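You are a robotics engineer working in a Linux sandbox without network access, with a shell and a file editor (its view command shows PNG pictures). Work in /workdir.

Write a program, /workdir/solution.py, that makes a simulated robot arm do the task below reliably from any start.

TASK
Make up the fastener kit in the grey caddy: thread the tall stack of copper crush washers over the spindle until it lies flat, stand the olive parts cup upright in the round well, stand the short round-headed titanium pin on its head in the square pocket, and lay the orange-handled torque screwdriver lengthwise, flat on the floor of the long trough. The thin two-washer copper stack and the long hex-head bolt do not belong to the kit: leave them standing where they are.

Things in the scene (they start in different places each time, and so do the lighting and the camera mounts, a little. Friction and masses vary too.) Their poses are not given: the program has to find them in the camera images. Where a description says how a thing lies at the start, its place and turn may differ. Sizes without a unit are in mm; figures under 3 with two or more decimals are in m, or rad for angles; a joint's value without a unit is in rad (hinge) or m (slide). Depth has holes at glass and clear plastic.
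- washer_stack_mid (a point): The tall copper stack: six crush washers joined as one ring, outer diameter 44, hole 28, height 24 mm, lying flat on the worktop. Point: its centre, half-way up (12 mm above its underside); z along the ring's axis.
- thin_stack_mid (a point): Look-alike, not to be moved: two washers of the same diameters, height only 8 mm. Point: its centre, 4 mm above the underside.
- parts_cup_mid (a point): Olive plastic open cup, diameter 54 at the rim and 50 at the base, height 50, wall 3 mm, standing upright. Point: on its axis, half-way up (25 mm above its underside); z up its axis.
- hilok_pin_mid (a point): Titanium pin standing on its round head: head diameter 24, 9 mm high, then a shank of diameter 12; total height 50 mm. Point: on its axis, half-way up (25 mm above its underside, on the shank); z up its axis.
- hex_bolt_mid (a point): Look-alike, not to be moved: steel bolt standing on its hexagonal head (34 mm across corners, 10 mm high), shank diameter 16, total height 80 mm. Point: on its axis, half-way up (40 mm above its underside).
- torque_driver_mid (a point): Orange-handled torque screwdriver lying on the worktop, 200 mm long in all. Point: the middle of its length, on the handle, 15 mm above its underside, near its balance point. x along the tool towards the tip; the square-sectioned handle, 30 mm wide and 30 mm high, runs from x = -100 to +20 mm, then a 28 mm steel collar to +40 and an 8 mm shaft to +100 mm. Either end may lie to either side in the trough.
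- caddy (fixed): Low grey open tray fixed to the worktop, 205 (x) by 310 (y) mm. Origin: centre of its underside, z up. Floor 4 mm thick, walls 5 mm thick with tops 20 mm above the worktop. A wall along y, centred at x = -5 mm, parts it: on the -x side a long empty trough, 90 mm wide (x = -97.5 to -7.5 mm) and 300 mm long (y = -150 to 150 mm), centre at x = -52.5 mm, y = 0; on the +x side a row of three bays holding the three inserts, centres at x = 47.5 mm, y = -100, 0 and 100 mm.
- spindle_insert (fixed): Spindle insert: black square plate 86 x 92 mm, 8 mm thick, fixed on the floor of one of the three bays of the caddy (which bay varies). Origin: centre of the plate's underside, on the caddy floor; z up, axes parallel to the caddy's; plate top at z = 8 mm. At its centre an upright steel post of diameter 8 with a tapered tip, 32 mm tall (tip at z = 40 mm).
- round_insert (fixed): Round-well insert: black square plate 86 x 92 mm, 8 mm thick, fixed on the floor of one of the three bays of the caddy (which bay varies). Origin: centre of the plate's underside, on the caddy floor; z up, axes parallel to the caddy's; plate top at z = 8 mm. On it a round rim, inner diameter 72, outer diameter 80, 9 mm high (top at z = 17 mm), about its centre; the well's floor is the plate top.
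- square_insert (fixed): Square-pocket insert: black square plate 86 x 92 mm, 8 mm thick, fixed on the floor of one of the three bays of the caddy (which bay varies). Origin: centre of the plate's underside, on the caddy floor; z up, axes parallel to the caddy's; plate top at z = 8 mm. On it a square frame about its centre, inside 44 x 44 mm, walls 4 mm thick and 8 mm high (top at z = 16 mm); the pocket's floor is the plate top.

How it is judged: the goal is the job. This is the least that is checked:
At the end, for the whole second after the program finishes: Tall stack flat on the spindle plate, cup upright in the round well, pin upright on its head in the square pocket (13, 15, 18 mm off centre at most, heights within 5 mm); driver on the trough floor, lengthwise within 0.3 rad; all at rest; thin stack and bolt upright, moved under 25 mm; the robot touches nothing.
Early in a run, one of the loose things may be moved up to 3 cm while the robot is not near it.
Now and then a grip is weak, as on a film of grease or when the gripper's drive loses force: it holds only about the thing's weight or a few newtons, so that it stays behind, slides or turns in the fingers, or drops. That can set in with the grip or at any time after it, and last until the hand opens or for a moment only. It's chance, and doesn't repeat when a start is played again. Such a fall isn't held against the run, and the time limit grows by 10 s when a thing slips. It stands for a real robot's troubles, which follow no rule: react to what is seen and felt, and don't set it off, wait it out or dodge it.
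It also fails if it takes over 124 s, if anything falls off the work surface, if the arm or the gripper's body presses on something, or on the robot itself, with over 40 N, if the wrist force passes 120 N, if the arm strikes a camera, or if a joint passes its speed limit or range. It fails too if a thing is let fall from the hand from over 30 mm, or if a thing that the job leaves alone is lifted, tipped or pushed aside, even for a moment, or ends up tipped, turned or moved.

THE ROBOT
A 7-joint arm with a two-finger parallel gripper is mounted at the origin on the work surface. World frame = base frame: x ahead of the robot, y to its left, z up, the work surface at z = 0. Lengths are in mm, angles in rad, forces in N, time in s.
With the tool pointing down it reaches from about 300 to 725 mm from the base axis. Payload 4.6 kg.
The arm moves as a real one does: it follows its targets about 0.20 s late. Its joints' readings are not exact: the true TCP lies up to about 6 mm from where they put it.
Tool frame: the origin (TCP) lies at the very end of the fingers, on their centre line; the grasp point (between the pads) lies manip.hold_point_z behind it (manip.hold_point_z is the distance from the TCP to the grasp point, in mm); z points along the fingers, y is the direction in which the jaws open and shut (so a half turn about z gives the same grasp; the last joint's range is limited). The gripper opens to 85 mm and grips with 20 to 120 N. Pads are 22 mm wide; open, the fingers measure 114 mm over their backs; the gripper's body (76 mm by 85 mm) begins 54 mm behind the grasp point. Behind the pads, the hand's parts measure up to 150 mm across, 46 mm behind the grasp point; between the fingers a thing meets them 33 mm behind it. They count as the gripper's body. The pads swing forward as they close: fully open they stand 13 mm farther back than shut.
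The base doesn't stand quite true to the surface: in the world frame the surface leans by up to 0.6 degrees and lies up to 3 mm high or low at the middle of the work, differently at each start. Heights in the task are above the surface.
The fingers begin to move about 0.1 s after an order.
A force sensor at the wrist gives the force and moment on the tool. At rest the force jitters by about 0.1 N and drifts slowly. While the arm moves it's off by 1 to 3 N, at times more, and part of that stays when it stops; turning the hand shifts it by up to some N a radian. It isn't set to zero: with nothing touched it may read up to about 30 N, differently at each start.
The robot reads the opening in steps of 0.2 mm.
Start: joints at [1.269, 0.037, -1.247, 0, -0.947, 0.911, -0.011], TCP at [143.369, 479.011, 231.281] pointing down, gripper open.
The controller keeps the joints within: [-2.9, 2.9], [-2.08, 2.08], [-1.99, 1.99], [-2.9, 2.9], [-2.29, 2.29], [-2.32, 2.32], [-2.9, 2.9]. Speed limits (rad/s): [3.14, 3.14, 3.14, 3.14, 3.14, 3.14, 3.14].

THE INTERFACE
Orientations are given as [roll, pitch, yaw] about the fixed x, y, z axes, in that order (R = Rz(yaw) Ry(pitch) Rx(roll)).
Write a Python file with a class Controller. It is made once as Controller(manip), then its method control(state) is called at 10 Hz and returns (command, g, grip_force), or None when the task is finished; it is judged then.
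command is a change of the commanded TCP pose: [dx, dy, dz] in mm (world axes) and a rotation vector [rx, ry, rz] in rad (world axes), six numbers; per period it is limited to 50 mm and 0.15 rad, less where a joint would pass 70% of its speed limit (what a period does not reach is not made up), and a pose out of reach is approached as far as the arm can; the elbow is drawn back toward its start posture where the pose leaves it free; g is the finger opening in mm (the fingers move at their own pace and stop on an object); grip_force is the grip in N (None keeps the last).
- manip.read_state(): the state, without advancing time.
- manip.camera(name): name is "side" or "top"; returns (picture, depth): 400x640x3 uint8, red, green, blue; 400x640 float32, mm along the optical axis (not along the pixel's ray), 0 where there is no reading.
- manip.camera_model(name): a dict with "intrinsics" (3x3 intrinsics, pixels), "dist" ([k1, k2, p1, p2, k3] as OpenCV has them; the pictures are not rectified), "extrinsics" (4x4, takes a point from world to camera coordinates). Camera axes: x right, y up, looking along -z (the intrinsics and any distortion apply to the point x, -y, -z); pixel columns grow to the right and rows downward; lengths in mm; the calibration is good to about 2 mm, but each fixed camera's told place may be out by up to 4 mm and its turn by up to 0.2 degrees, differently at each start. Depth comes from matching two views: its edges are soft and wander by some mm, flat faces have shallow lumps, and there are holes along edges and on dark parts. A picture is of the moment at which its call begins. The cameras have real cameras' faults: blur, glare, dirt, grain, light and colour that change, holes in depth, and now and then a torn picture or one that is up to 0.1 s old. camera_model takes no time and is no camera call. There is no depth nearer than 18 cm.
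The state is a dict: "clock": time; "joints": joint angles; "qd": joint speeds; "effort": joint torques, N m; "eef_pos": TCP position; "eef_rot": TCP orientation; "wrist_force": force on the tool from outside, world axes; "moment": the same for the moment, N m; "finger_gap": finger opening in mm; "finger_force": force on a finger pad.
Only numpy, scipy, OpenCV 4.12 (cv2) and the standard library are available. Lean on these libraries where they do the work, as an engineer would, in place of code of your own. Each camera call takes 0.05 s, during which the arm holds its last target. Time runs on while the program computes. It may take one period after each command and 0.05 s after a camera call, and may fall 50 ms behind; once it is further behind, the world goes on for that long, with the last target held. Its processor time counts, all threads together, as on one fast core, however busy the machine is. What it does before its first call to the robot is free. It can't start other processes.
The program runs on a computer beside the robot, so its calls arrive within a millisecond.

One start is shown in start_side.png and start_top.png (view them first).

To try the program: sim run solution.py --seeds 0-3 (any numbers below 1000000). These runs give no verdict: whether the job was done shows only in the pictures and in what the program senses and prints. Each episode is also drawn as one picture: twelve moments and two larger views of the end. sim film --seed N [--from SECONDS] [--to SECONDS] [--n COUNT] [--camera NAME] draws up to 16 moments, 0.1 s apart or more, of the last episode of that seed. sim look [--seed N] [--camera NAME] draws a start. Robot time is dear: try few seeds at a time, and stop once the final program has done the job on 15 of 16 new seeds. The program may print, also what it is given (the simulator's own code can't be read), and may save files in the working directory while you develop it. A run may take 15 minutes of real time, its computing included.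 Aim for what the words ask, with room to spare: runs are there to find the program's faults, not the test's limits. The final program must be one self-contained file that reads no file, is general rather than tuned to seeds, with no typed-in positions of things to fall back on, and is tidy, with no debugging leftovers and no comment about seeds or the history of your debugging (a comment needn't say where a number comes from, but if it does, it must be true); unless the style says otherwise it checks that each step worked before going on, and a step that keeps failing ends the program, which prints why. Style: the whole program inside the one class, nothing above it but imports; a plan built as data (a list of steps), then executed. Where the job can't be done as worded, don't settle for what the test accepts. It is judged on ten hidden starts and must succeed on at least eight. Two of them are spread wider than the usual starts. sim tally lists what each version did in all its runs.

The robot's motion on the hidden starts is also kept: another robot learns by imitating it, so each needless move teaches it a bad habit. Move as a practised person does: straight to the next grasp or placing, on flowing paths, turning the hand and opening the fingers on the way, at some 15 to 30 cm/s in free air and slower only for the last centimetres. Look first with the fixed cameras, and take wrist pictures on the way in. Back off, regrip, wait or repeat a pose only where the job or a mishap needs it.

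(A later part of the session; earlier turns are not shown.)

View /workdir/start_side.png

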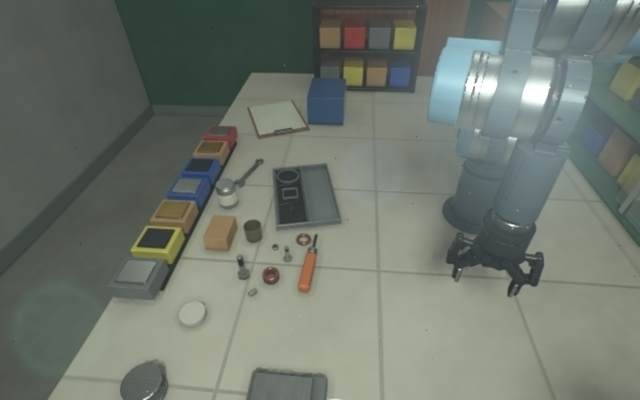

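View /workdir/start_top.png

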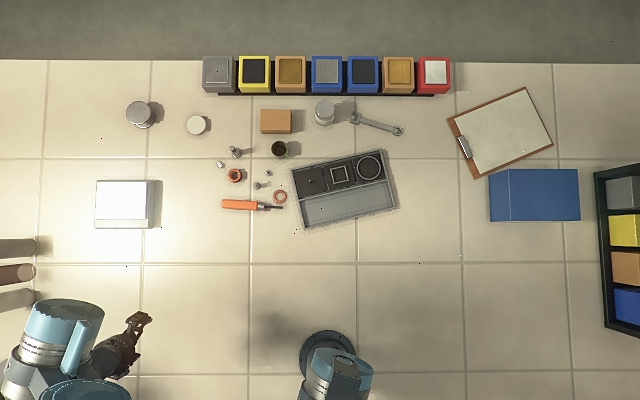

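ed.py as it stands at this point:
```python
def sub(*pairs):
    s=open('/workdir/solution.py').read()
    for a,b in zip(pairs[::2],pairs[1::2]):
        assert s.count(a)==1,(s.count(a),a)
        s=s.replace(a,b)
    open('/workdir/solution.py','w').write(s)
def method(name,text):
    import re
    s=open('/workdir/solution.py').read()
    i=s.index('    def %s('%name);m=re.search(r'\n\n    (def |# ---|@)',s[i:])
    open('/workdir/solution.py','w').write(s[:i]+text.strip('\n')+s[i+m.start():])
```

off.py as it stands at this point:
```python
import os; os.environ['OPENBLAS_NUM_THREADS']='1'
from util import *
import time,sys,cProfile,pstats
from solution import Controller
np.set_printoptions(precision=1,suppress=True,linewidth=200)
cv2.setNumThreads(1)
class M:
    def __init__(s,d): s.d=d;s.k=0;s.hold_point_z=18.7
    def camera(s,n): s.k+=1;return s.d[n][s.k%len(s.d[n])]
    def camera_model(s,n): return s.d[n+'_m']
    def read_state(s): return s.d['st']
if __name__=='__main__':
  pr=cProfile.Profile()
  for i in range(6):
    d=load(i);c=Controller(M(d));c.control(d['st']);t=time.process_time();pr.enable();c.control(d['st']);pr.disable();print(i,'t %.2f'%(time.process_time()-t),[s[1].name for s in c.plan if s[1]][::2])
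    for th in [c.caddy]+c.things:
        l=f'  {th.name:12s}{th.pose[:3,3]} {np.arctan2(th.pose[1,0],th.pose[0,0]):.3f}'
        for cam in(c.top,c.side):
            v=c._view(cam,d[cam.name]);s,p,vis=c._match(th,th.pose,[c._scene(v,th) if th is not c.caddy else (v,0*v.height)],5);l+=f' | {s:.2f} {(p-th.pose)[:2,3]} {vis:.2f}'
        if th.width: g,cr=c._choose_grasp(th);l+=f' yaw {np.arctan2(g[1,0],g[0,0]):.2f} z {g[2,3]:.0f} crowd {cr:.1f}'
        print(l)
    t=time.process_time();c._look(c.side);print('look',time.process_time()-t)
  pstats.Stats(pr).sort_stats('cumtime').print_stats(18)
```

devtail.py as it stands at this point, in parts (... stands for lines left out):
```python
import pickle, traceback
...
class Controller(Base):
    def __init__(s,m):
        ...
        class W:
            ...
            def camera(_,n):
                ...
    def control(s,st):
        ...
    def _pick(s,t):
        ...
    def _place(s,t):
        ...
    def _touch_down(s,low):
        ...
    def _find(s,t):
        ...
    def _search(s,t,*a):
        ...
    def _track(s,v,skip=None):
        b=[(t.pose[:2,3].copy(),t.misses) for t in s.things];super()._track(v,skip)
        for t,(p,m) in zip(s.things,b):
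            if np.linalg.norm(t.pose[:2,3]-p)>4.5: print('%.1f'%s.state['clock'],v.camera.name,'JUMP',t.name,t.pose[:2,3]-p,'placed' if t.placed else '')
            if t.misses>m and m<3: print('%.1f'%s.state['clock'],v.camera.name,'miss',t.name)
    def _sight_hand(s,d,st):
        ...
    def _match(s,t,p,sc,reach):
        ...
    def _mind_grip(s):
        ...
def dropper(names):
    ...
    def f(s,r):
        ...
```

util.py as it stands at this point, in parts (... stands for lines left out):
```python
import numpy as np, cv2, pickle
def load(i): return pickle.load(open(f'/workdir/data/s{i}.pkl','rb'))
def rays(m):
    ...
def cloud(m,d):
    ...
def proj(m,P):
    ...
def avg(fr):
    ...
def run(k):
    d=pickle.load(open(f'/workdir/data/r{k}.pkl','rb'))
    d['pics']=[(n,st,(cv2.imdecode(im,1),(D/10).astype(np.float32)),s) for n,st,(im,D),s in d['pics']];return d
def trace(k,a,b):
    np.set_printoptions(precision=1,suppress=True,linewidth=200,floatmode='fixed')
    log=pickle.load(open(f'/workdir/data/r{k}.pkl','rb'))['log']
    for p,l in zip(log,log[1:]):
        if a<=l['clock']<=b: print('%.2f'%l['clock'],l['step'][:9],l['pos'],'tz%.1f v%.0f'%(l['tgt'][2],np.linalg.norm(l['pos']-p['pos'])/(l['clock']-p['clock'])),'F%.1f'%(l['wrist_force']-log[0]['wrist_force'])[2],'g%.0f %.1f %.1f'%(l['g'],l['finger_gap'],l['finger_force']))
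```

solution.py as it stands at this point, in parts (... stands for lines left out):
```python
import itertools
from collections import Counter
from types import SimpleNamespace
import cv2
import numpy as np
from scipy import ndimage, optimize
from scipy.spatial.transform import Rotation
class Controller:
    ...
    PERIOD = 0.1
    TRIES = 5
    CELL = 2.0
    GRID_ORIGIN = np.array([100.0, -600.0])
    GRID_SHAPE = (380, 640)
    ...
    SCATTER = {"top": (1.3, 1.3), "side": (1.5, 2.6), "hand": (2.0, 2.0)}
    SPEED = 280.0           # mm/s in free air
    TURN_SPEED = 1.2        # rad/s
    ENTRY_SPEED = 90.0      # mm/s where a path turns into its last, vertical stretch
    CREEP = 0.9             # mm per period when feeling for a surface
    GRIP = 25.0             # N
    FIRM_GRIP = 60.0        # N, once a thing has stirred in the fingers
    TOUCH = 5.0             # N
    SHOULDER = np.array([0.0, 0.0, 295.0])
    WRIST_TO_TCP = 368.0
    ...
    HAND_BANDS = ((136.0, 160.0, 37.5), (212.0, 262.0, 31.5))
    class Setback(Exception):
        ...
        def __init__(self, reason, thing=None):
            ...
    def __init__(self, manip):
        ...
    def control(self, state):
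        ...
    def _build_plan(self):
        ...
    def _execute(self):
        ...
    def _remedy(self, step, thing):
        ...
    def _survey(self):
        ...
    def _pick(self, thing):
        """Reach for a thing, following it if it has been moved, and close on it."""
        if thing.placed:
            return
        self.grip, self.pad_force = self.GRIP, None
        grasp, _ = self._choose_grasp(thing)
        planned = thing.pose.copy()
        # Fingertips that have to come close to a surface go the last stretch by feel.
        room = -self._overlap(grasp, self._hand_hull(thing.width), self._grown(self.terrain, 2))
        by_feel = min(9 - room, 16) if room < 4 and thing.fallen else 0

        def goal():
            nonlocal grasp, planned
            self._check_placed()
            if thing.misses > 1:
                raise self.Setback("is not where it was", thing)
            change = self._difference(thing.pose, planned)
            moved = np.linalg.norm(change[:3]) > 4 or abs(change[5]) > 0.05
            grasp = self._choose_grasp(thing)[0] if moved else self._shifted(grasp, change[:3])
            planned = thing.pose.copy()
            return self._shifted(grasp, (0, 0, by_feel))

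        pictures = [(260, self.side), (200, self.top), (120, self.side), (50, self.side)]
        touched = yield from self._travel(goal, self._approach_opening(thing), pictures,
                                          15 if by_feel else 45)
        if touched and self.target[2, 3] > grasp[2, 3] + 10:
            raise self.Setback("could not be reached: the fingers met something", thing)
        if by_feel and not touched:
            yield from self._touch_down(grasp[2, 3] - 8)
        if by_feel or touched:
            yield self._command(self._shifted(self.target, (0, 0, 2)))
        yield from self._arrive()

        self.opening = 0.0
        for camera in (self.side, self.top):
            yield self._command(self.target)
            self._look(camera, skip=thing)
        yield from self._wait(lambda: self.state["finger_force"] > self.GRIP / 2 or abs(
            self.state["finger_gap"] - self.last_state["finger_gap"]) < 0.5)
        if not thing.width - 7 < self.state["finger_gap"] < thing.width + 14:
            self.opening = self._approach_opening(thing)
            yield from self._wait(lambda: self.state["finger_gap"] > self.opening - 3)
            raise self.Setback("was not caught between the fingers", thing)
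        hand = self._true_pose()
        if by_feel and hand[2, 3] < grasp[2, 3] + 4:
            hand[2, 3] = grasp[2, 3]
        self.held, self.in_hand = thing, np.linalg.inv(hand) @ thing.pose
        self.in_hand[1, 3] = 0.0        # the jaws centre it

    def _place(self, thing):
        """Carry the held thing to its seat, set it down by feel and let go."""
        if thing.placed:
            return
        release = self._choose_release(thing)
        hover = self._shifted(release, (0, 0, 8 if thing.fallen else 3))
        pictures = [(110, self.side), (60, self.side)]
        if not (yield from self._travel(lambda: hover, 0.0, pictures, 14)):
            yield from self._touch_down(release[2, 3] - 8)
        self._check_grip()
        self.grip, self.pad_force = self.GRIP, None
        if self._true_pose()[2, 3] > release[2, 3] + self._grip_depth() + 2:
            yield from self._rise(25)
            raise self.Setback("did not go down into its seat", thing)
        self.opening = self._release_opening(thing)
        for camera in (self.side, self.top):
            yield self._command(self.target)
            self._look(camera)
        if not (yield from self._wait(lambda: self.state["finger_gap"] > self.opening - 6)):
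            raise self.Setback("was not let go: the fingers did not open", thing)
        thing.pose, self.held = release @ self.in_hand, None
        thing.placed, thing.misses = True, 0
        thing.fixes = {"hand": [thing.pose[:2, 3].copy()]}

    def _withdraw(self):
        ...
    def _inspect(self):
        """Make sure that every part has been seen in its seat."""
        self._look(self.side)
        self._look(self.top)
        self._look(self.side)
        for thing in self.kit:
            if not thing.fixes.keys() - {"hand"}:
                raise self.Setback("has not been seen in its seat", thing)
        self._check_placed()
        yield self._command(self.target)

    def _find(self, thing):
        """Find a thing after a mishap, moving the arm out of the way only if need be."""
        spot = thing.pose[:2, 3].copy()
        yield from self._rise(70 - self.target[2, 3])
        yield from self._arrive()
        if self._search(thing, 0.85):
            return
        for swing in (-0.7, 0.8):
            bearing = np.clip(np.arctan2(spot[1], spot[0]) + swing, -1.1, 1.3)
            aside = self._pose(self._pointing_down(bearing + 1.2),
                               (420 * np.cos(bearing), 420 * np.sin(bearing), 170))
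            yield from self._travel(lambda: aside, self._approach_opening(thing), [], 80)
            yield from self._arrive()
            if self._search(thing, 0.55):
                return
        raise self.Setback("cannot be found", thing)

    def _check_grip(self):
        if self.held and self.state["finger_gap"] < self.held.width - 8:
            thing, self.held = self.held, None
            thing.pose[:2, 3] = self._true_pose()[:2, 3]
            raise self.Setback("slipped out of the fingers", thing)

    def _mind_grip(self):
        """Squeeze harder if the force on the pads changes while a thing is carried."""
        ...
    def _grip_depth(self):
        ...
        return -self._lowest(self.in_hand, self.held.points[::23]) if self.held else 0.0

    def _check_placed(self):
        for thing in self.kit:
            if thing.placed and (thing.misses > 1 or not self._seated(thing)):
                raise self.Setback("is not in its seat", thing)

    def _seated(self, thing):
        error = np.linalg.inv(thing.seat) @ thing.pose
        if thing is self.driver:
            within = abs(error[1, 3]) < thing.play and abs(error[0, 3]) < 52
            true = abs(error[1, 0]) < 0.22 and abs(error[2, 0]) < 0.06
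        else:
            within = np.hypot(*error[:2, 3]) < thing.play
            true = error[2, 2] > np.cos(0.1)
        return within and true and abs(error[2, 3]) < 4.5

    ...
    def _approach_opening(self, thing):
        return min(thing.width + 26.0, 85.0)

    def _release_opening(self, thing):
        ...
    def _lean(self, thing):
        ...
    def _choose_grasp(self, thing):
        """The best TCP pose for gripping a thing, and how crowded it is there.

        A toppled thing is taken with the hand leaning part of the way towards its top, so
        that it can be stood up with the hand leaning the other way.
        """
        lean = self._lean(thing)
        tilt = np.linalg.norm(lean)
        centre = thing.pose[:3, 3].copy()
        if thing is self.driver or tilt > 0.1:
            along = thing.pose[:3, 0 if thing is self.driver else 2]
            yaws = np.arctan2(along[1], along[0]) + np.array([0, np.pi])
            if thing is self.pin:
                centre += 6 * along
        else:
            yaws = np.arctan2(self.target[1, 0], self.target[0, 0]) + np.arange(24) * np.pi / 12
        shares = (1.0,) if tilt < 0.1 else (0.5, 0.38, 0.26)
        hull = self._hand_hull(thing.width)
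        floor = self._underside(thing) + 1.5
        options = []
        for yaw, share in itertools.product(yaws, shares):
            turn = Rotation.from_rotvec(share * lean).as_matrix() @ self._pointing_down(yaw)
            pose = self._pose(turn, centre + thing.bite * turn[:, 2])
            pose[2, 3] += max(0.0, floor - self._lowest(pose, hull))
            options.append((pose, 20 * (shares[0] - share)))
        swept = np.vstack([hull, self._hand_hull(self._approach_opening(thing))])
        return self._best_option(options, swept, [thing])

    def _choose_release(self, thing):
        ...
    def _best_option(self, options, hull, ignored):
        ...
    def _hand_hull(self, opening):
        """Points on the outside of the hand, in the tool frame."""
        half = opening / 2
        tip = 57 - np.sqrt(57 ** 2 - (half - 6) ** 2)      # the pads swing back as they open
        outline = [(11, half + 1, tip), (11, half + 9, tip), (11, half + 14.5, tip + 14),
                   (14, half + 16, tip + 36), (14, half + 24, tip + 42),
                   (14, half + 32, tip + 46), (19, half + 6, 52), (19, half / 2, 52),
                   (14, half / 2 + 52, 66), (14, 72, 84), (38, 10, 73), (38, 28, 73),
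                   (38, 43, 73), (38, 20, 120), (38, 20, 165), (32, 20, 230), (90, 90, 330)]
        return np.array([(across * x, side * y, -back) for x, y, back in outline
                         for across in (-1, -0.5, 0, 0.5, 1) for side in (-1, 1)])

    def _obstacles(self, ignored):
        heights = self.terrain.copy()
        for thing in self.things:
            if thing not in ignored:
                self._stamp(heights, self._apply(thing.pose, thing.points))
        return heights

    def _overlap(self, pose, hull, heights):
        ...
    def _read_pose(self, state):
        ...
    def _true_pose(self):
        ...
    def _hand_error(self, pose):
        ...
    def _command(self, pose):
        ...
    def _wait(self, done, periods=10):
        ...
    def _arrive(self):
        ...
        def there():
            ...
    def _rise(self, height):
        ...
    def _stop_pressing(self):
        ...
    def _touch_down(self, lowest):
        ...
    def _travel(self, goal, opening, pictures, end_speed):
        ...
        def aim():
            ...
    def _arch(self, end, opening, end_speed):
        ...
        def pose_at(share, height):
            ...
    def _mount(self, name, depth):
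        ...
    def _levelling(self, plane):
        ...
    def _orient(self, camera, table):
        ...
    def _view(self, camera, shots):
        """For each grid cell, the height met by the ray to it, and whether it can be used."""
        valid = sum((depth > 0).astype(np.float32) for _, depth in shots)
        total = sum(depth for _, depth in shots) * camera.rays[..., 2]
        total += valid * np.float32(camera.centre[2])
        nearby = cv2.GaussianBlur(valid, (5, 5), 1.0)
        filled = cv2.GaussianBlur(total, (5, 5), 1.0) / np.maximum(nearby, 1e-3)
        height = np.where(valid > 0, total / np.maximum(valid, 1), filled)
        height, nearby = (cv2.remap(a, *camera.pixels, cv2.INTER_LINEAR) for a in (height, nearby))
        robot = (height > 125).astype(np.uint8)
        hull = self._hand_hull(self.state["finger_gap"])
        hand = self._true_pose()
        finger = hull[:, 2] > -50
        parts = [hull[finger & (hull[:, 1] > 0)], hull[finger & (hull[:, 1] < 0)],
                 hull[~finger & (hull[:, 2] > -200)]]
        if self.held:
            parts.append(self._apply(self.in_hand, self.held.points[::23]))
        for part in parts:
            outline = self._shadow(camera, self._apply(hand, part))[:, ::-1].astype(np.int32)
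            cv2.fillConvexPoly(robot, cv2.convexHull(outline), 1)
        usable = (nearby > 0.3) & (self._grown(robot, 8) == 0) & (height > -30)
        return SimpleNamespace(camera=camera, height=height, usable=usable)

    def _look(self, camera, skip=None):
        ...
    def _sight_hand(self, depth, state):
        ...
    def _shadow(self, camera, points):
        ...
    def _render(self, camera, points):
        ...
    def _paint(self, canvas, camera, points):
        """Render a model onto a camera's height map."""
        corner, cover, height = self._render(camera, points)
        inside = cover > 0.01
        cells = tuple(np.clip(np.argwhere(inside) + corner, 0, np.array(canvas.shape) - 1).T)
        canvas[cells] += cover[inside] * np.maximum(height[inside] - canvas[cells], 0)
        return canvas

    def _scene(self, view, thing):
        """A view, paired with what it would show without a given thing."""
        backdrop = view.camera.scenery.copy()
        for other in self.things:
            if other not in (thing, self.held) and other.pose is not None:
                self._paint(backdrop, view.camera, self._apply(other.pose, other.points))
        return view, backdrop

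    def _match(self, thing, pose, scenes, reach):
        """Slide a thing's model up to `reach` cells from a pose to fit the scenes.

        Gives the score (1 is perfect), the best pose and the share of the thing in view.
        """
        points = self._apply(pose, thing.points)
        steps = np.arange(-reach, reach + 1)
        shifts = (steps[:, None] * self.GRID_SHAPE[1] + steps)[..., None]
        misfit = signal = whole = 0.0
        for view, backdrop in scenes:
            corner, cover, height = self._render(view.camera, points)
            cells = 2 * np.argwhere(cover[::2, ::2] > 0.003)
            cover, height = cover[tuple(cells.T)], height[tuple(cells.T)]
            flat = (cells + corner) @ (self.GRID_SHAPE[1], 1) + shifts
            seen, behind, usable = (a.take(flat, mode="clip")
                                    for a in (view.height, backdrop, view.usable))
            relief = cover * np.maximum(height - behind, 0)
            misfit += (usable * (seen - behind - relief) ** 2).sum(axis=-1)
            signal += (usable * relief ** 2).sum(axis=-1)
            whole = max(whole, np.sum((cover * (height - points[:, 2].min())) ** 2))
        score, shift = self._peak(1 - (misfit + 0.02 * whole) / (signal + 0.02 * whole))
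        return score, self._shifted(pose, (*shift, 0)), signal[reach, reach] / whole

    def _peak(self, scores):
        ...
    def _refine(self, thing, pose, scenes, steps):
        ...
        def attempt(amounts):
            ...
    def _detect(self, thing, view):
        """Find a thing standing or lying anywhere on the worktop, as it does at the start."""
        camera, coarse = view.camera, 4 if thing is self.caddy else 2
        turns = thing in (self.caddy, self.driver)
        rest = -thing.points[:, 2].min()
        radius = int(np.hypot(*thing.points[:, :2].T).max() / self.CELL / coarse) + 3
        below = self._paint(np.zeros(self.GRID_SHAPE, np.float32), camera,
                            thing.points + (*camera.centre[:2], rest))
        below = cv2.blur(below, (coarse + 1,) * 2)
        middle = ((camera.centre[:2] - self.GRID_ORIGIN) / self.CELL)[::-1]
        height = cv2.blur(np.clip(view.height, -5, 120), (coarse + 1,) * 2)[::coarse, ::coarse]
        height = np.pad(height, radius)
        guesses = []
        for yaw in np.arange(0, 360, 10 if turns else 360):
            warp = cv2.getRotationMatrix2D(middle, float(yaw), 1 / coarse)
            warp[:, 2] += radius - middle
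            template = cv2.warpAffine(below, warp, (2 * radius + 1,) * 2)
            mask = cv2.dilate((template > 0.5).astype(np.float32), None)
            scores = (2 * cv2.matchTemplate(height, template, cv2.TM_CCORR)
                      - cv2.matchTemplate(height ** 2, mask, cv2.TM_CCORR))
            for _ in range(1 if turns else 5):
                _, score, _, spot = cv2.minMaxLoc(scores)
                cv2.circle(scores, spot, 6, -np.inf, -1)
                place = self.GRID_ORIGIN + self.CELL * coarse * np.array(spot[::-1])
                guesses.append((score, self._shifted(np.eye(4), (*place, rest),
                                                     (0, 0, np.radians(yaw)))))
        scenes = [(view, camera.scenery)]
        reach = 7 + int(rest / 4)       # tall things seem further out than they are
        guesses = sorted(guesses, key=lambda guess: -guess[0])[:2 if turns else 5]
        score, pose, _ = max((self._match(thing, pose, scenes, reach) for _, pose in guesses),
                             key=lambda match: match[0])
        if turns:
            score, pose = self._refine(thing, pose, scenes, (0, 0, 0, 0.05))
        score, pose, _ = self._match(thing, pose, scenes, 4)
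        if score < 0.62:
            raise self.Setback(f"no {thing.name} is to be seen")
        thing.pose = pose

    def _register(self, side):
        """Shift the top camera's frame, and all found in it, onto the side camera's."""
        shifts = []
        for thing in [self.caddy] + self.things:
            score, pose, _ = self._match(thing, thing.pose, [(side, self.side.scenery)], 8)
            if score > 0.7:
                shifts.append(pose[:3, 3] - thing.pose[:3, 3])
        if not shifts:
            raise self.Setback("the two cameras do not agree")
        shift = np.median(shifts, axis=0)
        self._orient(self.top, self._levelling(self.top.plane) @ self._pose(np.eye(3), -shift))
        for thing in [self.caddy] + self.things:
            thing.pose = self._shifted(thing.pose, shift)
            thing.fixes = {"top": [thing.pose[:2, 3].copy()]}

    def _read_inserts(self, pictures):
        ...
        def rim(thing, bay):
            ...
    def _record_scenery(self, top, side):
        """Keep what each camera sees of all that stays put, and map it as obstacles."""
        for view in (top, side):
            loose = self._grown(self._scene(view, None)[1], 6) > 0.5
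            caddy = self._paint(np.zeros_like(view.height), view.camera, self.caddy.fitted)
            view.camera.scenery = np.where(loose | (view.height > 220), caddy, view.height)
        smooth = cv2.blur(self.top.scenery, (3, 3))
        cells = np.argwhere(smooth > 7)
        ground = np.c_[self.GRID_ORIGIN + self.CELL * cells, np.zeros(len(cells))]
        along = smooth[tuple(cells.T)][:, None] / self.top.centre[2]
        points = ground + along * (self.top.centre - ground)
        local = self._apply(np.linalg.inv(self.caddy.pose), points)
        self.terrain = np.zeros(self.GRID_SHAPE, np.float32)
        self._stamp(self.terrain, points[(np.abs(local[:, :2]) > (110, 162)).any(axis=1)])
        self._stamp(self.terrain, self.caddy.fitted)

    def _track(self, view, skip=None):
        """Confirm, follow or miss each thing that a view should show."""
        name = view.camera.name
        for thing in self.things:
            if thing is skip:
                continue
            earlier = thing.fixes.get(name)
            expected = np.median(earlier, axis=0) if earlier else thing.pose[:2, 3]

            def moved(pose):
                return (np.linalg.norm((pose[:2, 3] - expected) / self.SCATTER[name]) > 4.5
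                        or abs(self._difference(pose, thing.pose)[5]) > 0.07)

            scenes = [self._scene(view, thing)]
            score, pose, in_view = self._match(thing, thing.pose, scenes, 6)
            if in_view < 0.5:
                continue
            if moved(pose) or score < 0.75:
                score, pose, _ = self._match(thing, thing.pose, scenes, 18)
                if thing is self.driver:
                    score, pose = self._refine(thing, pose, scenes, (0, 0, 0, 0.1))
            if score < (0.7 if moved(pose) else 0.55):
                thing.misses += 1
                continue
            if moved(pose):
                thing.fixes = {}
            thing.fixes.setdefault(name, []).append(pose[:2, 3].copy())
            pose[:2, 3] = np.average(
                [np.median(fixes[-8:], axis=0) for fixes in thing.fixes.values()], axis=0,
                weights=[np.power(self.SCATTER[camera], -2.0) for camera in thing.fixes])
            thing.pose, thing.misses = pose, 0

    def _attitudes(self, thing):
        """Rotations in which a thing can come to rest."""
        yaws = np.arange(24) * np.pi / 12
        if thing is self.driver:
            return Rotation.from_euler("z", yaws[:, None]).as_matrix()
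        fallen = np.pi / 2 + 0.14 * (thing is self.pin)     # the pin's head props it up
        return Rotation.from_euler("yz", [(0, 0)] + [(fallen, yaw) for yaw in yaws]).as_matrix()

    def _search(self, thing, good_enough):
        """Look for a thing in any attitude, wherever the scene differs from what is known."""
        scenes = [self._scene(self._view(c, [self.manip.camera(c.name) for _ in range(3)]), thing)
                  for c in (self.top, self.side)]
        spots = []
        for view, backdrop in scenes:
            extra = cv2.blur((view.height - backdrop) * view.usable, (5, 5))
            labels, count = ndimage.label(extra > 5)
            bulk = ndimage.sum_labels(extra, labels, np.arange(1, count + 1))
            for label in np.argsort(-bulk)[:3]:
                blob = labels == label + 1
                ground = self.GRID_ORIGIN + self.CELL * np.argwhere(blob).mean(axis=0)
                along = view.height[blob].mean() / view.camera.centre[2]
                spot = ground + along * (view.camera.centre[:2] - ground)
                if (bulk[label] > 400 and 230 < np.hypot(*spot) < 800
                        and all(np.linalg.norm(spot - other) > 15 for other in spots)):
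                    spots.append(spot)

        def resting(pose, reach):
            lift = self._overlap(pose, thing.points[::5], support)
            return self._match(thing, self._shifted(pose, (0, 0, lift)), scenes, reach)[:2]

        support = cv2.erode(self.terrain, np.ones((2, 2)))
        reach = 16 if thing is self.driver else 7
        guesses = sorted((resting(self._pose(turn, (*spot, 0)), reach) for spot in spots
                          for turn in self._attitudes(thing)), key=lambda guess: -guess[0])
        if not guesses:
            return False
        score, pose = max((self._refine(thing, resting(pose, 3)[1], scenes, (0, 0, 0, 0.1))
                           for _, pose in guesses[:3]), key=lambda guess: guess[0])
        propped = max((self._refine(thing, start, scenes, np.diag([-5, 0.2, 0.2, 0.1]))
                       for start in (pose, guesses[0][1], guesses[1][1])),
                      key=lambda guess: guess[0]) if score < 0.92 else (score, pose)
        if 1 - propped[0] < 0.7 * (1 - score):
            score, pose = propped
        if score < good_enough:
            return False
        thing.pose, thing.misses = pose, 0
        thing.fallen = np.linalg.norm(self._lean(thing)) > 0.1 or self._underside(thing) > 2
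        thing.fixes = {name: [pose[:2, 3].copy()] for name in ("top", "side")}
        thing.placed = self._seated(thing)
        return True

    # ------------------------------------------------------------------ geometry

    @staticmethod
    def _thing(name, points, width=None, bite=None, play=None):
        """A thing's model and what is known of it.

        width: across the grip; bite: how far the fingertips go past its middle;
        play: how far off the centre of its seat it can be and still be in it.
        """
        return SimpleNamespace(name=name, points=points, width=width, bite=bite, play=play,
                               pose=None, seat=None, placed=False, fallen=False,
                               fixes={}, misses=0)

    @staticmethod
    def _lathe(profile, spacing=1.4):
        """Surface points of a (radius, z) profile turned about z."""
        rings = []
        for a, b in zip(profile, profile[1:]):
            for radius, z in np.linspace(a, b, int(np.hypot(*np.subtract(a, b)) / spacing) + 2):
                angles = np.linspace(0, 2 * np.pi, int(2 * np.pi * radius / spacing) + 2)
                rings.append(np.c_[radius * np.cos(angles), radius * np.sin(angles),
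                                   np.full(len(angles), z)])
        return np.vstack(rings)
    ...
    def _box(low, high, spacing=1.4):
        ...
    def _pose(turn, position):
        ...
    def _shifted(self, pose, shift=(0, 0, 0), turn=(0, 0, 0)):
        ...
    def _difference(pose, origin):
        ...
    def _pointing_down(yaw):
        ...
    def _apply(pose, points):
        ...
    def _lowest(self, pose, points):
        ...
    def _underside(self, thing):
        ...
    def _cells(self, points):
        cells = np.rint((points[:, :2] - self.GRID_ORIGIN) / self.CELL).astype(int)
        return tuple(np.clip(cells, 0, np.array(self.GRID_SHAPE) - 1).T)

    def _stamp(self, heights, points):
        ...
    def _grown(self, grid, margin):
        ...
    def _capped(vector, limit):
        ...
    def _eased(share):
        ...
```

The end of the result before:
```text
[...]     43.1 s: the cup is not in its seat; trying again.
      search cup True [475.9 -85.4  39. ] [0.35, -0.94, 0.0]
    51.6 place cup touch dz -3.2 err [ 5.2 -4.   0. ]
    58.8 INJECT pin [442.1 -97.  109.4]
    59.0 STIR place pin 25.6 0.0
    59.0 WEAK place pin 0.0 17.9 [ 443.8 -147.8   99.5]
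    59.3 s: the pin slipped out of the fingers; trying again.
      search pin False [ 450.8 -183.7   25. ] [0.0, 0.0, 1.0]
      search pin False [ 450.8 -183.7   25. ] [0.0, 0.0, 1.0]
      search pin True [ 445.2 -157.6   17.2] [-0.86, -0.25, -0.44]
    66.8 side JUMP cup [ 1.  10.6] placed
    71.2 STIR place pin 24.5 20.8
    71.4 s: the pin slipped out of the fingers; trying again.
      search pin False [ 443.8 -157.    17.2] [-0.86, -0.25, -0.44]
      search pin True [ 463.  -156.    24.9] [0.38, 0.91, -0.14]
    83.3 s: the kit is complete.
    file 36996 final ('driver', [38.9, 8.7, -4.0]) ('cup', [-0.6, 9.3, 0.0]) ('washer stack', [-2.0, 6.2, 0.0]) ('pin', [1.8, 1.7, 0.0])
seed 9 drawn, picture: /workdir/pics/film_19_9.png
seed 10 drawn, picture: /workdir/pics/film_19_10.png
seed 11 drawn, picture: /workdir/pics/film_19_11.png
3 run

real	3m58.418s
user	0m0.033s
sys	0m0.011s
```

```bash
cd /workdir; sim film --seed 10 --from 6 --to 11.2 --n 9; sim film --seed 9 --from 44 --to 49.5 --n 9
```

View /workdir/pics/film_19_10.png

View /workdir/pics/film_19_9.png

View /workdir/pics/film_19_11.png

```text
picture: /workdir/pics/part_0_10.png
picture: /workdir/pics/part_1_9.png
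```

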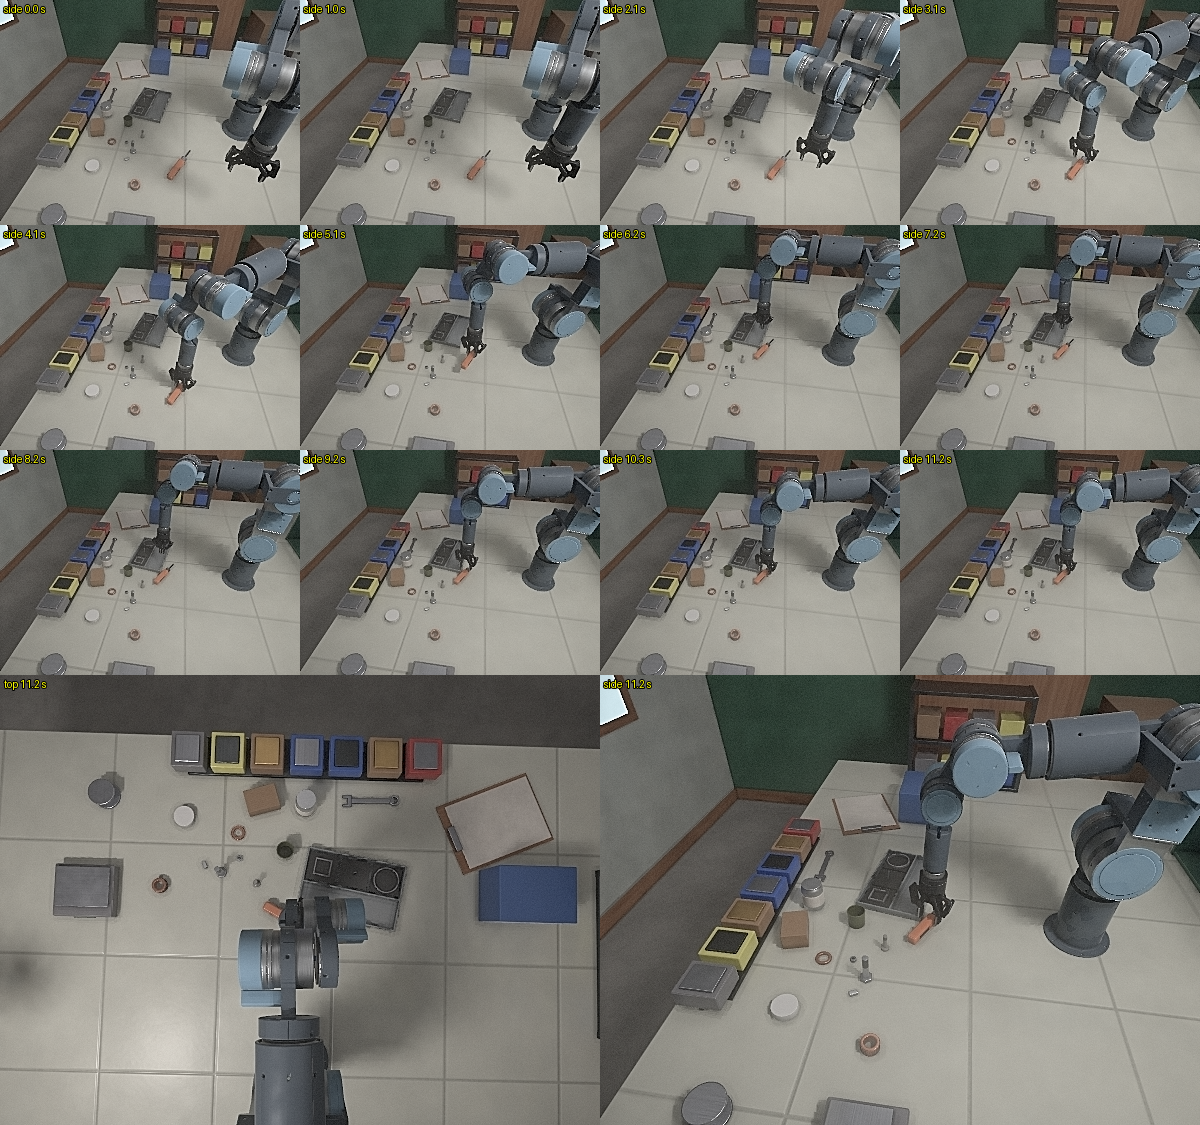

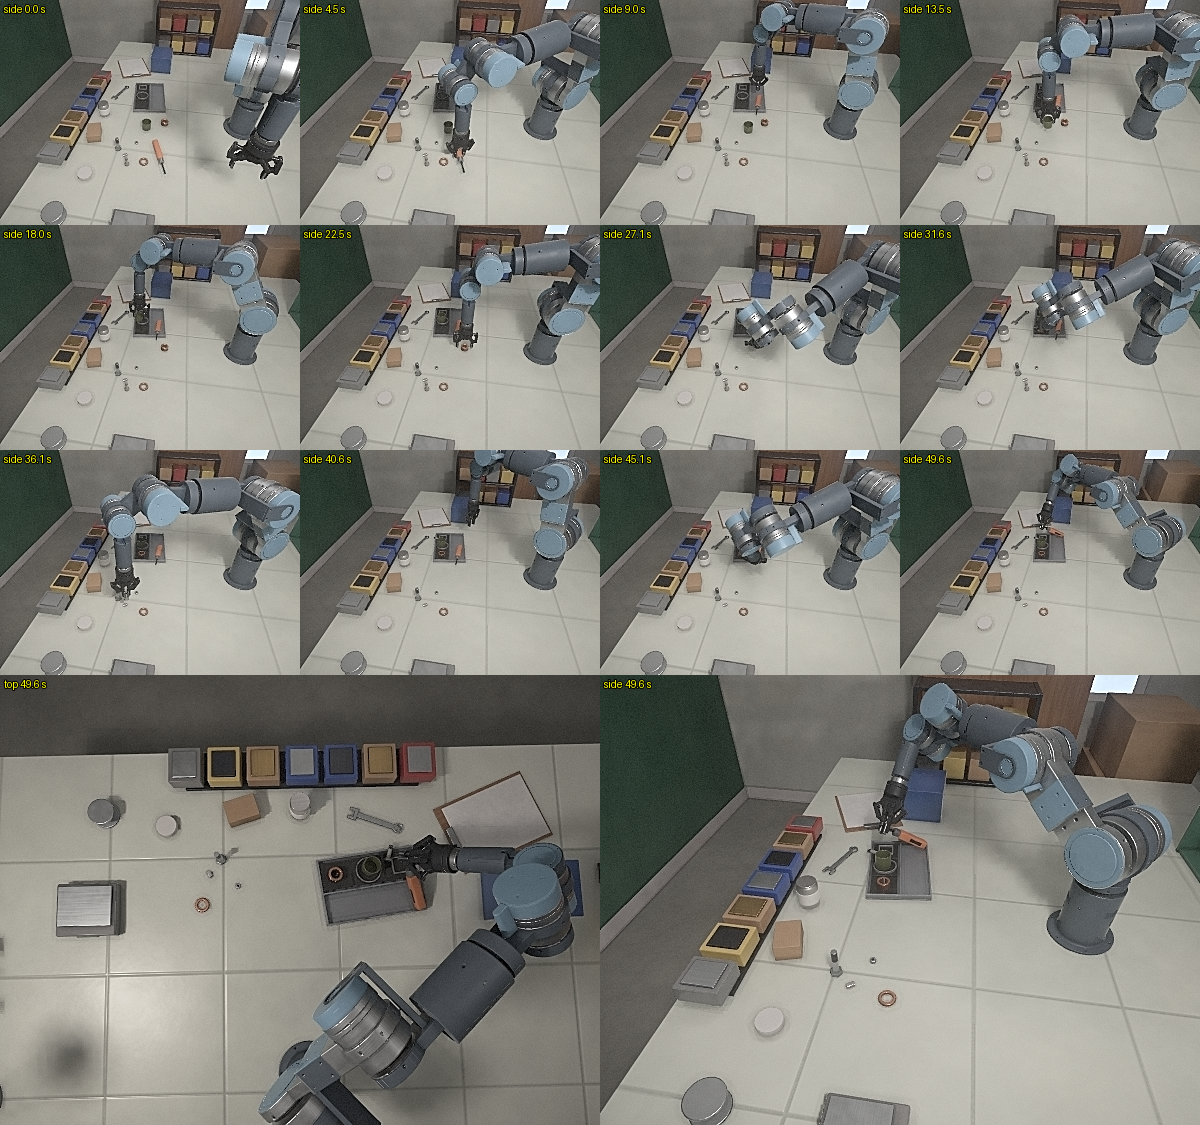

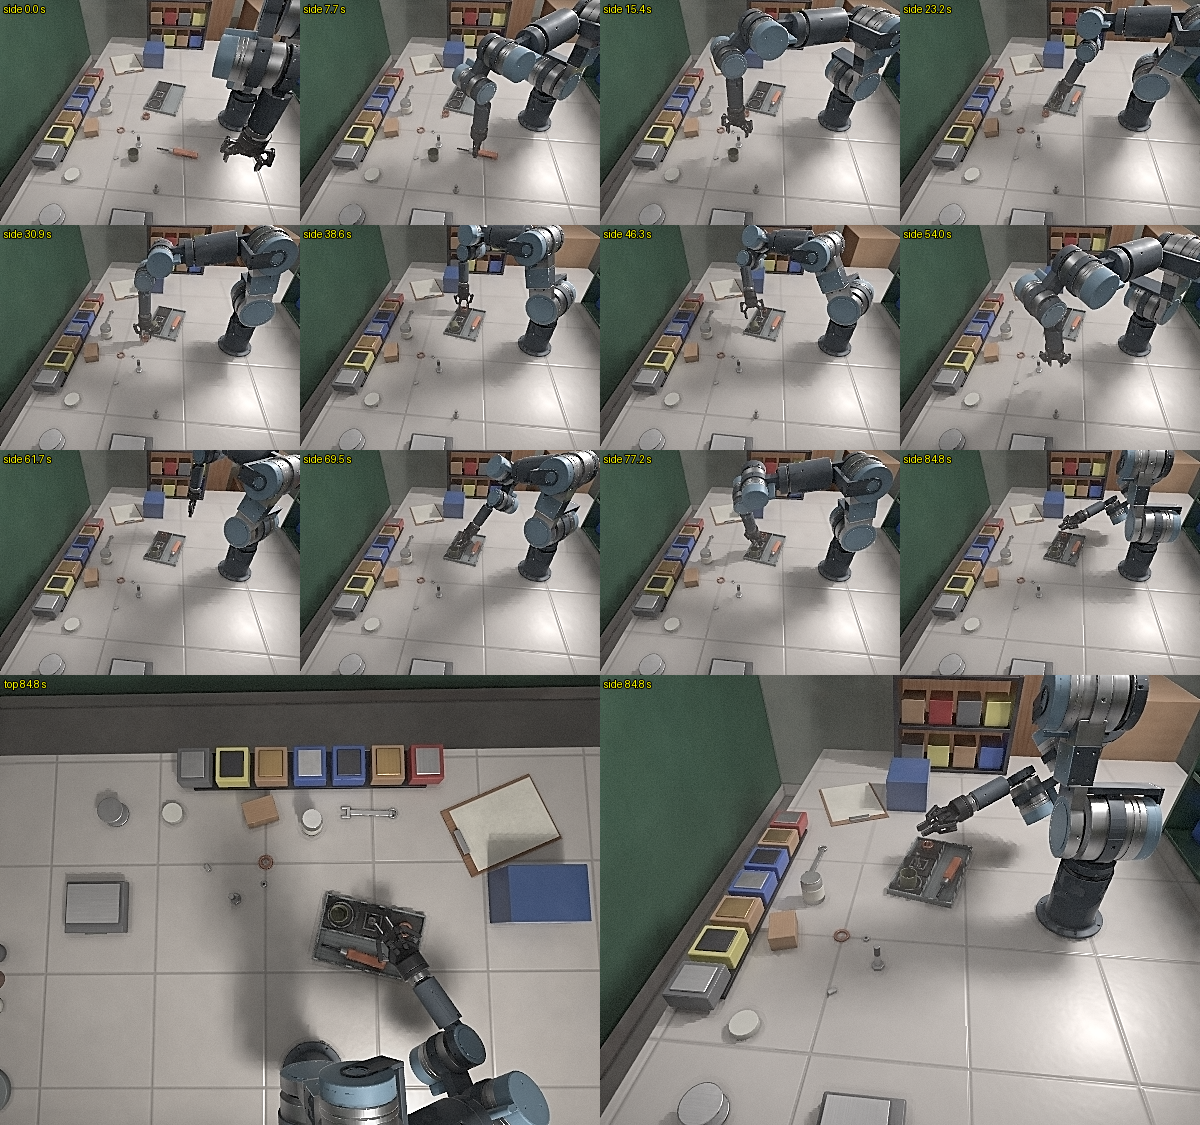

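```bash
cd /workdir; python3 - <<'E'
from ed import *
method('_find','''
    def _find(self, thing):
        """Find a thing after a mishap, moving the arm out of the way only if need be."""
        spot = thing.pose[:2, 3].copy()
        yield from self._rise(85 - self.target[2, 3])
        self.opening = self._approach_opening(thing)
        yield from self._arrive()
        if self._search(thing, thorough=False):
            return
        for swing in (-0.7, 0.8):
            bearing = np.clip(np.arctan2(spot[1], spot[0]) + swing, -1.15, 1.3)
            yaw = bearing - np.clip(self.state["joints"][6], -1.8, 1.8)
            aside = self._pose(self._pointing_down(yaw),
                               (420 * np.cos(bearing), 420 * np.sin(bearing), 170))
            yield from self._travel(lambda: aside, self.opening, [], 80)
            yield from self._arrive()
            if self._search(thing, thorough=True):
                return
        raise self.Setback("cannot be found", thing)
''')
method('_attitudes','''
    def _attitudes(self, thing, toppled):
        """Rotations in which a thing can come to rest: all, or those close to its last one."""
        yaws = np.arange(24) * np.pi / 12
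        if thing is self.driver:
            if not toppled:
                yaws = np.arctan2(thing.pose[1, 0], thing.pose[0, 0]) + np.array([-0.25, 0, 0.25])
            return Rotation.from_euler("z", yaws[:, None]).as_matrix()
        lying = np.pi / 2 + 0.14 * (thing is self.pin)     # the pin's head props it up
        angles = [(0, 0)] + [(lying, yaw) for yaw in yaws if toppled]
        return Rotation.from_euler("yz", angles).as_matrix()

    def _changes(self, scene):
        """The largest patches that stand above a scene's backdrop: bulk, place and relief."""
        relief = (scene.height - scene.backdrop) * scene.usable
        labels, count = ndimage.label(cv2.blur(relief, (5, 5)) > 4.5)
        bulks = ndimage.sum_labels(relief, labels, np.arange(1, count + 1))
        for index in np.argsort(-bulks)[:3]:
            patch = labels == index + 1
            ground = self.GRID_ORIGIN + self.CELL * np.argwhere(patch).mean(axis=0)
            centre = scene.camera.centre
            spot = ground + (centre[:2] - ground) * scene.height[patch].mean() / centre[2]
            if bulks[index] > 400 and 230 < np.hypot(*spot) < 800:
                yield SimpleNamespace(scene=scene, bulk=bulks[index], spot=spot,
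                                      relief=relief * patch)

    def _explain(self, thing, spot, scenes, thorough):
        """The score and pose with which a thing best accounts for the change at a spot."""
        support = cv2.erode(self.terrain, np.ones((5, 5)))      # floors, without thin walls

        def resting(pose):
            return self._shifted(pose, (0, 0, self._overlap(pose, thing.points[::5], support)))

        reach = 18 if thing is self.driver else 7
        guesses = [self._match(thing, resting(self._pose(turn, (*spot, 0))), scenes, reach)
                   for turn in self._attitudes(thing, thorough)]
        guesses.sort(key=lambda guess: -guess[0])
        starts = [resting(pose) for _, pose, _ in guesses[:3 if thorough else 1]]
        score, pose = max((self._refine(thing, start, scenes, (0, 0, 0, 0.1)) for start in starts),
                          key=lambda fit: fit[0])
        others = self._grown(self._obstacles([thing]), 4)
        if thorough and self._overlap(pose, thing.points[::5], others) > 2:
            # It may be propped up on something: let it rise and tilt, either end first.
            starts += [self._shifted(pose, turn=(0, 0, np.pi)),
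                       resting(self._pose(np.eye(3), pose[:3, 3]))]
            propped = max((self._refine(thing, self._shifted(start, (0, 0, 4)), scenes,
                                        np.diag([5, 0.25, 0.25, 0.15])) for start in starts),
                          key=lambda fit: fit[0])
            if 1 - propped[0] < 0.75 * (1 - score) and propped[1][2, 3] > pose[2, 3]:
                return propped
        return score, pose
''')
method('_search','''
    def _search(self, thing, thorough):
        """Look for a thing wherever the scene differs from what is known.

        A quick search only accepts it the right way up on the open worktop. A thorough one
        tries every attitude, and needs the top camera to have a clear view of it.
        """
        views = [self._view(camera, [self.manip.camera(camera.name)
                                     for _ in range(5 if thorough else 2)])
                 for camera in (self.top, self.side)]
        for view in views:
            self._track(view, thing)
        scenes = [self._scene(view, thing) for view in views]
        changes = sorted((change for scene in scenes for change in self._changes(scene)),
                         key=lambda change: -change.bulk)
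        size = np.linalg.norm(thing.points, axis=1).max()
        good = 0.75 if thorough else 0.82
        score, pose = -np.inf, None
        while changes and score < good:
            spot = changes[0].spot
            here = [np.linalg.norm(change.spot - spot) < size + 10 for change in changes]
            for scene in scenes:
                scene.claim = sum((change.relief ** 2 for change in itertools.compress(changes, here)
                                   if change.scene is scene), np.zeros_like(scene.height))
            changes = [change for change, near in zip(changes, here) if not near]
            score, pose = max((score, pose), self._explain(thing, spot, scenes, thorough),
                              key=lambda fit: fit[0])
        if score < (0.5 if thorough else good):
            return False
        points = self._apply(pose, thing.points[::23])
        clear = [view.clear[self._inside(self._shadow(view.camera, points))].mean() > 0.97
                 for view in views]
        in_the_open = self._grown(self.terrain, 6)[self._cells(points)].max() == 0
        if not (clear[0] if thorough else any(clear) and in_the_open):
            return False
        thing.pose, thing.misses = pose, Counter()
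        thing.fixes = {view.camera.name: [pose[:2, 3].copy()]
                       for view in itertools.compress(views, clear)}
        thing.fallen = np.linalg.norm(self._lean(thing)) > 0.1 or self._underside(thing) > 2
        thing.placed = self._seated(thing)
        return True
''')
sub('return view, backdrop','return SimpleNamespace(**vars(view), backdrop=backdrop, claim=None)',
'''        """A view, paired with what it would show without a given thing."""''','''        """A view with its backdrop: what it would show without a given thing.

        `claim` may be set to the squared relief of a change that the thing has to cover.
        """''',
'''        for view, backdrop in scenes:
            corner, cover, height = self._render(view.camera, points)''','''        for scene in scenes:
            corner, cover, height = self._render(scene.camera, points)''',
'(view.height, backdrop, view.usable))','(scene.height, scene.backdrop, scene.usable))',
'''            signal += (usable''','''            if scene.claim is not None:
                covered = scene.claim.take(flat, mode="clip").sum(axis=-1)
                misfit += np.maximum(scene.claim.sum() / 4 - covered, 0)
            signal += (usable''',
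'scenes = [(view, camera.scenery)]','scenes = [self._scene(view, thing)]','[(side, self.side.scenery)]','[self._scene(side, thing)]','self._scene(view, None)[1]','self._scene(view, None).backdrop',
'''        usable = (nearby > 0.3) & (self._grown(robot, 8) == 0) & (height > -30)
        return SimpleNamespace(camera=camera, height=height, usable=usable)''','''        clear = self._grown(robot, 8) == 0
        return SimpleNamespace(camera=camera, height=height, clear=clear,
                               usable=clear & (nearby > 0.3) & (height > -30))''',
'''        cells = np.rint((points[:, :2] - self.GRID_ORIGIN) / self.CELL).astype(int)
        return tuple''','''        return self._inside(np.rint((points[:, :2] - self.GRID_ORIGIN) / self.CELL).astype(int))

    def _inside(self, cells):
        return tuple''',
'tuple(np.clip(np.argwhere(inside) + corner, 0, np.array(canvas.shape) - 1).T)','self._inside(np.argwhere(inside) + corner)',
'if thing.misses > 1:','if self._missing(thing):','(thing.misses > 1 or','(self._missing(thing) or',
'    def _seated(self','''    @staticmethod
    def _missing(thing):
        return any(count > 1 for count in thing.misses.values())

    def _seated(self''',
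'thing.placed, thing.misses = True, 0','thing.placed, thing.misses = True, Counter()','thing.misses += 1','thing.misses[name] += 1','thing.pose, thing.misses = pose, 0','thing.pose, thing.misses[name] = pose, 0','misses=0','misses=Counter()',
'''                thing.fixes = {}
''','''                thing.fixes, thing.misses = {}, Counter()
''',
'''            if not thing.fixes.keys() - {"hand"}:''','''            if "top" not in thing.fixes and (thing.fallen or "side" not in thing.fixes):''',
'''        room = -self._overlap(grasp, self._hand_hull(thing.width), self._grown(self.terrain, 2))
        by_feel = min(9 - room, 16) if room < 4 and thing.fallen else 0
''','''        room = -self._overlap(grasp, self._swept_hull(thing),
                              self._grown(self._obstacles([thing]), 4))
        by_feel = 10 - room if room < 4 else 0
''',
'''        swept = np.vstack([hull, self._hand_hull(self._approach_opening(thing))])
        return self._best_option(options, swept, [thing])''','''        return self._best_option(options, self._swept_hull(thing), [thing])''',
'''    def _obstacles(self''','''    def _swept_hull(self, thing):
        """The hand's outside all through closing on a thing."""
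        openings = np.linspace(thing.width, self._approach_opening(thing), 4)
        return np.vstack([self._hand_hull(opening) for opening in openings])

    def _obstacles(self''',
'''(38, 20, 165), (32, 20, 230), (90, 90, 330)]''','''(38, 20, 165), (32, 20, 210), (45, 25, 260),
                   (85, 30, 310), (85, 85, 310), (85, 30, 380), (85, 85, 380)]''',
'''        return min(thing.width + 26.0, 85.0)''','''        return thing.width + (20.0 if thing.fallen else 26.0)''',
'''            thing.pose[:2, 3] = self._true_pose()[:2, 3]
''','''            carried = self._true_pose() @ self.in_hand
            thing.pose = self._pose(carried[:3, :3], (*carried[:2, 3], thing.pose[2, 3]))
''')
s=open('devtail.py').read()
s=s.replace("t.misses) for t","t.misses.total()) for t").replace("t.misses>m","t.misses.total()>m")
i=s.index("    def _search");j=s.index("    def _track")
s=s[:i]+'''    def _search(s,t,thorough):
        n=len(s.pics);snap=dict(name=t.name,thorough=thorough,st=s.state,things=[(x.pose.copy(),x.placed) for x in s.things],sight=list(s.sightings))
        r=super()._search(t,thorough);k=int(abs(s.manip.camera_model('top')['extrinsics'][0][3])*1000);tag='q%d_%d'%(k,s.state['clock'])
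        print('  search',tag,t.name,thorough,r,t.pose[:3,3],(t.pose[:3,0 if t is s.driver else 2]).round(2).tolist())
        pickle.dump(dict(snap,first=s.pics[:6],pics=s.pics[n:],top_m=s.manip.camera_model('top'),side_m=s.manip.camera_model('side')),open('/workdir/data/%s.pkl'%tag,'wb'));return r
    def _explain(s,*a):
        r=super()._explain(*a);print('    explain %.2f'%r[0],r[1][:3,3]);return r
'''+s[j:]
open('devtail.py','w').write(s)
E
python3 off.py 2>&1 | grep -E "^[0-9] t|Error"; python3 - <<'E'
from util import *
from scipy.spatial.transform import Rotation as R
for k in [27710,26846,21547,6326,22644,9609]:
    log=pickle.load(open(f'/workdir/data/r{k}.pkl','rb'))['log']
    i=[j for j,l in enumerate(log) if l['step']=='place driver'][-1]
    a=log[i-7:i-4];b=log[i+1:i+3];Rm=R.from_euler('xyz',b[0]['eef_rot']).as_matrix()
    f=lambda n:Rm.T@(np.mean([l[n] for l in a],0)-np.mean([l[n] for l in b],0))
    print(k,f('wrist_force').round(2),f('moment').round(4),Rm[:,0].round(1))
E
(cat solution.py devtail.py; echo "FAULT=dropper(['pin','cup','washer stack','driver'])") > dev.py; time sim run dev.py --seeds 9-10
```

```text
0 t 0.92 ['driver', 'cup', 'washer stack', 'pin']
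AttributeError: 'tuple' object has no attribute 'camera'
27710 [-0.06  0.03  1.87] [ 0.0066  0.0144 -0.0067] [-0.  1. -0.]
26846 [-0.06 -0.09  1.31] [-0.0005  0.0013  0.0051] [ 0.2  1.  -0. ]
21547 [-0.03 -0.09  1.9 ] [-0.0061 -0.0004 -0.0099] [0.1 1.  0. ]
6326 [ 0.14 -0.12  1.96] [ 0.013  -0.0118  0.0057] [0.1 1.  0. ]
22644 [ 0.38 -0.03  2.06] [0.0068 0.0248 0.0018] [0.1 1.  0. ]
9609 [ 0.15 -0.4   1.93] [ 0.0108 -0.0408 -0.0012] [-0.1  1.  -0. ]
seed 9: ran (2.28 s, 0.43 s of it while the program computed)
  peaks (forces smoothed over 0.04 s; joint_speed as a share of its limit): {'wrist_N': 0.03, 'joint_speed': 0.0}
  printed:
    Traceback (most recent call last):
      File "/workdir/dev.py", line 1075, in control
        try: r=super().control(st)
               ~~~~~~~~~~~~~~~^^^^
      File "/workdir/dev.py", line 94, in control
        return next(self.commands, None)
      File "/workdir/dev.py", line 110, in _execute
        yield from action(thing) if thing else action()
      File "/workdir/dev.py", line 151, in _survey
        self._track(side)
        ~~~~~~~~~~~^^^^^^
      File "/workdir/dev.py", line 1106, in _track
        b=[(t.pose[:2,3].copy(),t.misses.total()) for t in s.things];super()._track(v,skip)
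                                                                     ~~~~~~~~~~~~~~^^^^^^^^
      File "/workdir/dev.py", line 868, in _track
        score, pose, in_view = self._match(thing, thing.pose, scenes, 6)
                               ~~~~~~~~~~~^^^^^^^^^^^^^^^^^^^^^^^^^^^^^^
      File "/workdir/dev.py", line 1115, in _match
        if reach==6 and len(sc)==1: s.ev.append(('match',s.state['clock'],t.name,sc[0][0].camera.name,t.placed,r[0],r[1][:2,3].copy(),r[2]))
                                                                                 ~~~~~^^^
    TypeError: 'types.SimpleNamespace' object is not subscriptable
    Traceback (most recent call last):
      File "/workdir/dev.py", line 1075, in control
        try: r=super().control(st)
               ~~~~~~~~~~~~~~~^^^^
      File "/workdir/dev.py", line 94, in control
        return next(self.commands, None)
      File "/workdir/dev.py", line 110, in _execute
        yield from action(thing) if thing else action()
      File "/workdir/dev.py", line 151, in _survey
        self._track(side)
        ~~~~~~~~~~~^^^^^^
      File "/workdir/dev.py", line 1106, in _track
        b=[(t.pose[:2,3].copy(),t.misses.total()) for t in s.things];super()._track(v,skip)
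                                                                     ~~~~~~~~~~~~~~^^^^^^^^
      File "/workdir/dev.py", line 868, in _track
        score, pose, in_view = self._match(thing, thing.pose, scenes, 6)
                               ~~~~~~~~~~~^^^^^^^^^^^^^^^^^^^^^^^^^^^^^^
      File "/workdir/dev.py", line 1115, in _match
        if reach==6 and len(sc)==1: s.ev.append(('match',s.state['clock'],t.name,sc[0][0].camera.name,t.placed,r[0],r[1][:2,3].copy(),r[2]))
                                                                                 ~~~~~^^^
    TypeError: 'types.SimpleNamespace' object is not subscriptable
    
    file 31723 final ('driver', [500.4, 0.4, -4.0]) ('cup', [-32.6, 291.9, -12.0]) ('washer stack', [-135.5, 154.9, -12.0]) ('pin', [55.6, 637.8, -12.0])
seed 10: ran (2.22 s, 0.37 s of it while the program computed)
  peaks (forces smoothed over 0.04 s; joint_speed as a share of its limit): {'wrist_N': 0.03, 'joint_speed': 0.0}
  printed:
    Traceback (most recent call last):
      File "/workdir/dev.py", line 1075, in control
        try: r=super().control(st)
               ~~~~~~~~~~~~~~~^^^^
      File "/workdir/dev.py", line 94, in control
        return next(self.commands, None)
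      File "/workdir/dev.py", line 110, in _execute
        yield from action(thing) if thing else action()
      File "/workdir/dev.py", line 151, in _survey
        self._track(side)
        ~~~~~~~~~~~^^^^^^
      File "/workdir/dev.py", line 1106, in _track
        b=[(t.pose[:2,3].copy(),t.misses.total()) for t in s.things];super()._track(v,skip)
                                                                     ~~~~~~~~~~~~~~^^^^^^^^
      File "/workdir/dev.py", line 868, in _track
        score, pose, in_view = self._match(thing, thing.pose, scenes, 6)
                               ~~~~~~~~~~~^^^^^^^^^^^^^^^^^^^^^^^^^^^^^^
      File "/workdir/dev.py", line 1115, in _match
        if reach==6 and len(sc)==1: s.ev.append(('match',s.state['clock'],t.name,sc[0][0].camera.name,t.placed,r[0],r[1][:2,3].copy(),r[2]))
                                                                                 ~~~~~^^^
    TypeError: 'types.SimpleNamespace' object is not subscriptable
    Traceback (most recent call last):
      File "/workdir/dev.py", line 1075, in control
        try: r=super().control(st)
               ~~~~~~~~~~~~~~~^^^^
      File "/workdir/dev.py", line 94, in control
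        return next(self.commands, None)
      File "/workdir/dev.py", line 110, in _execute
        yield from action(thing) if thing else action()
      File "/workdir/dev.py", line 151, in _survey
        self._track(side)
        ~~~~~~~~~~~^^^^^^
      File "/workdir/dev.py", line 1106, in _track
        b=[(t.pose[:2,3].copy(),t.misses.total()) for t in s.things];super()._track(v,skip)
                                                                     ~~~~~~~~~~~~~~^^^^^^^^
      File "/workdir/dev.py", line 868, in _track
        score, pose, in_view = self._match(thing, thing.pose, scenes, 6)
                               ~~~~~~~~~~~^^^^^^^^^^^^^^^^^^^^^^^^^^^^^^
      File "/workdir/dev.py", line 1115, in _match
        if reach==6 and len(sc)==1: s.ev.append(('match',s.state['clock'],t.name,sc[0][0].camera.name,t.placed,r[0],r[1][:2,3].copy(),r[2]))
                                                                                 ~~~~~^^^
    TypeError: 'types.SimpleNamespace' object is not subscriptable
    
    file 3053 final ('driver', [404.1, 221.1, -4.0]) ('cup', [21.7, 322.2, -12.0]) ('washer stack', [-155.7, 579.6, -12.0]) ('pin', [-88.4, 190.0, -12.0])
seed 9 drawn, picture: /workdir/pics/film_21_9.png
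seed 10 drawn, picture: /workdir/pics/film_21_10.png
2 run

real	0m10.141s
user	0m0.037s
sys	0m0.007s
```

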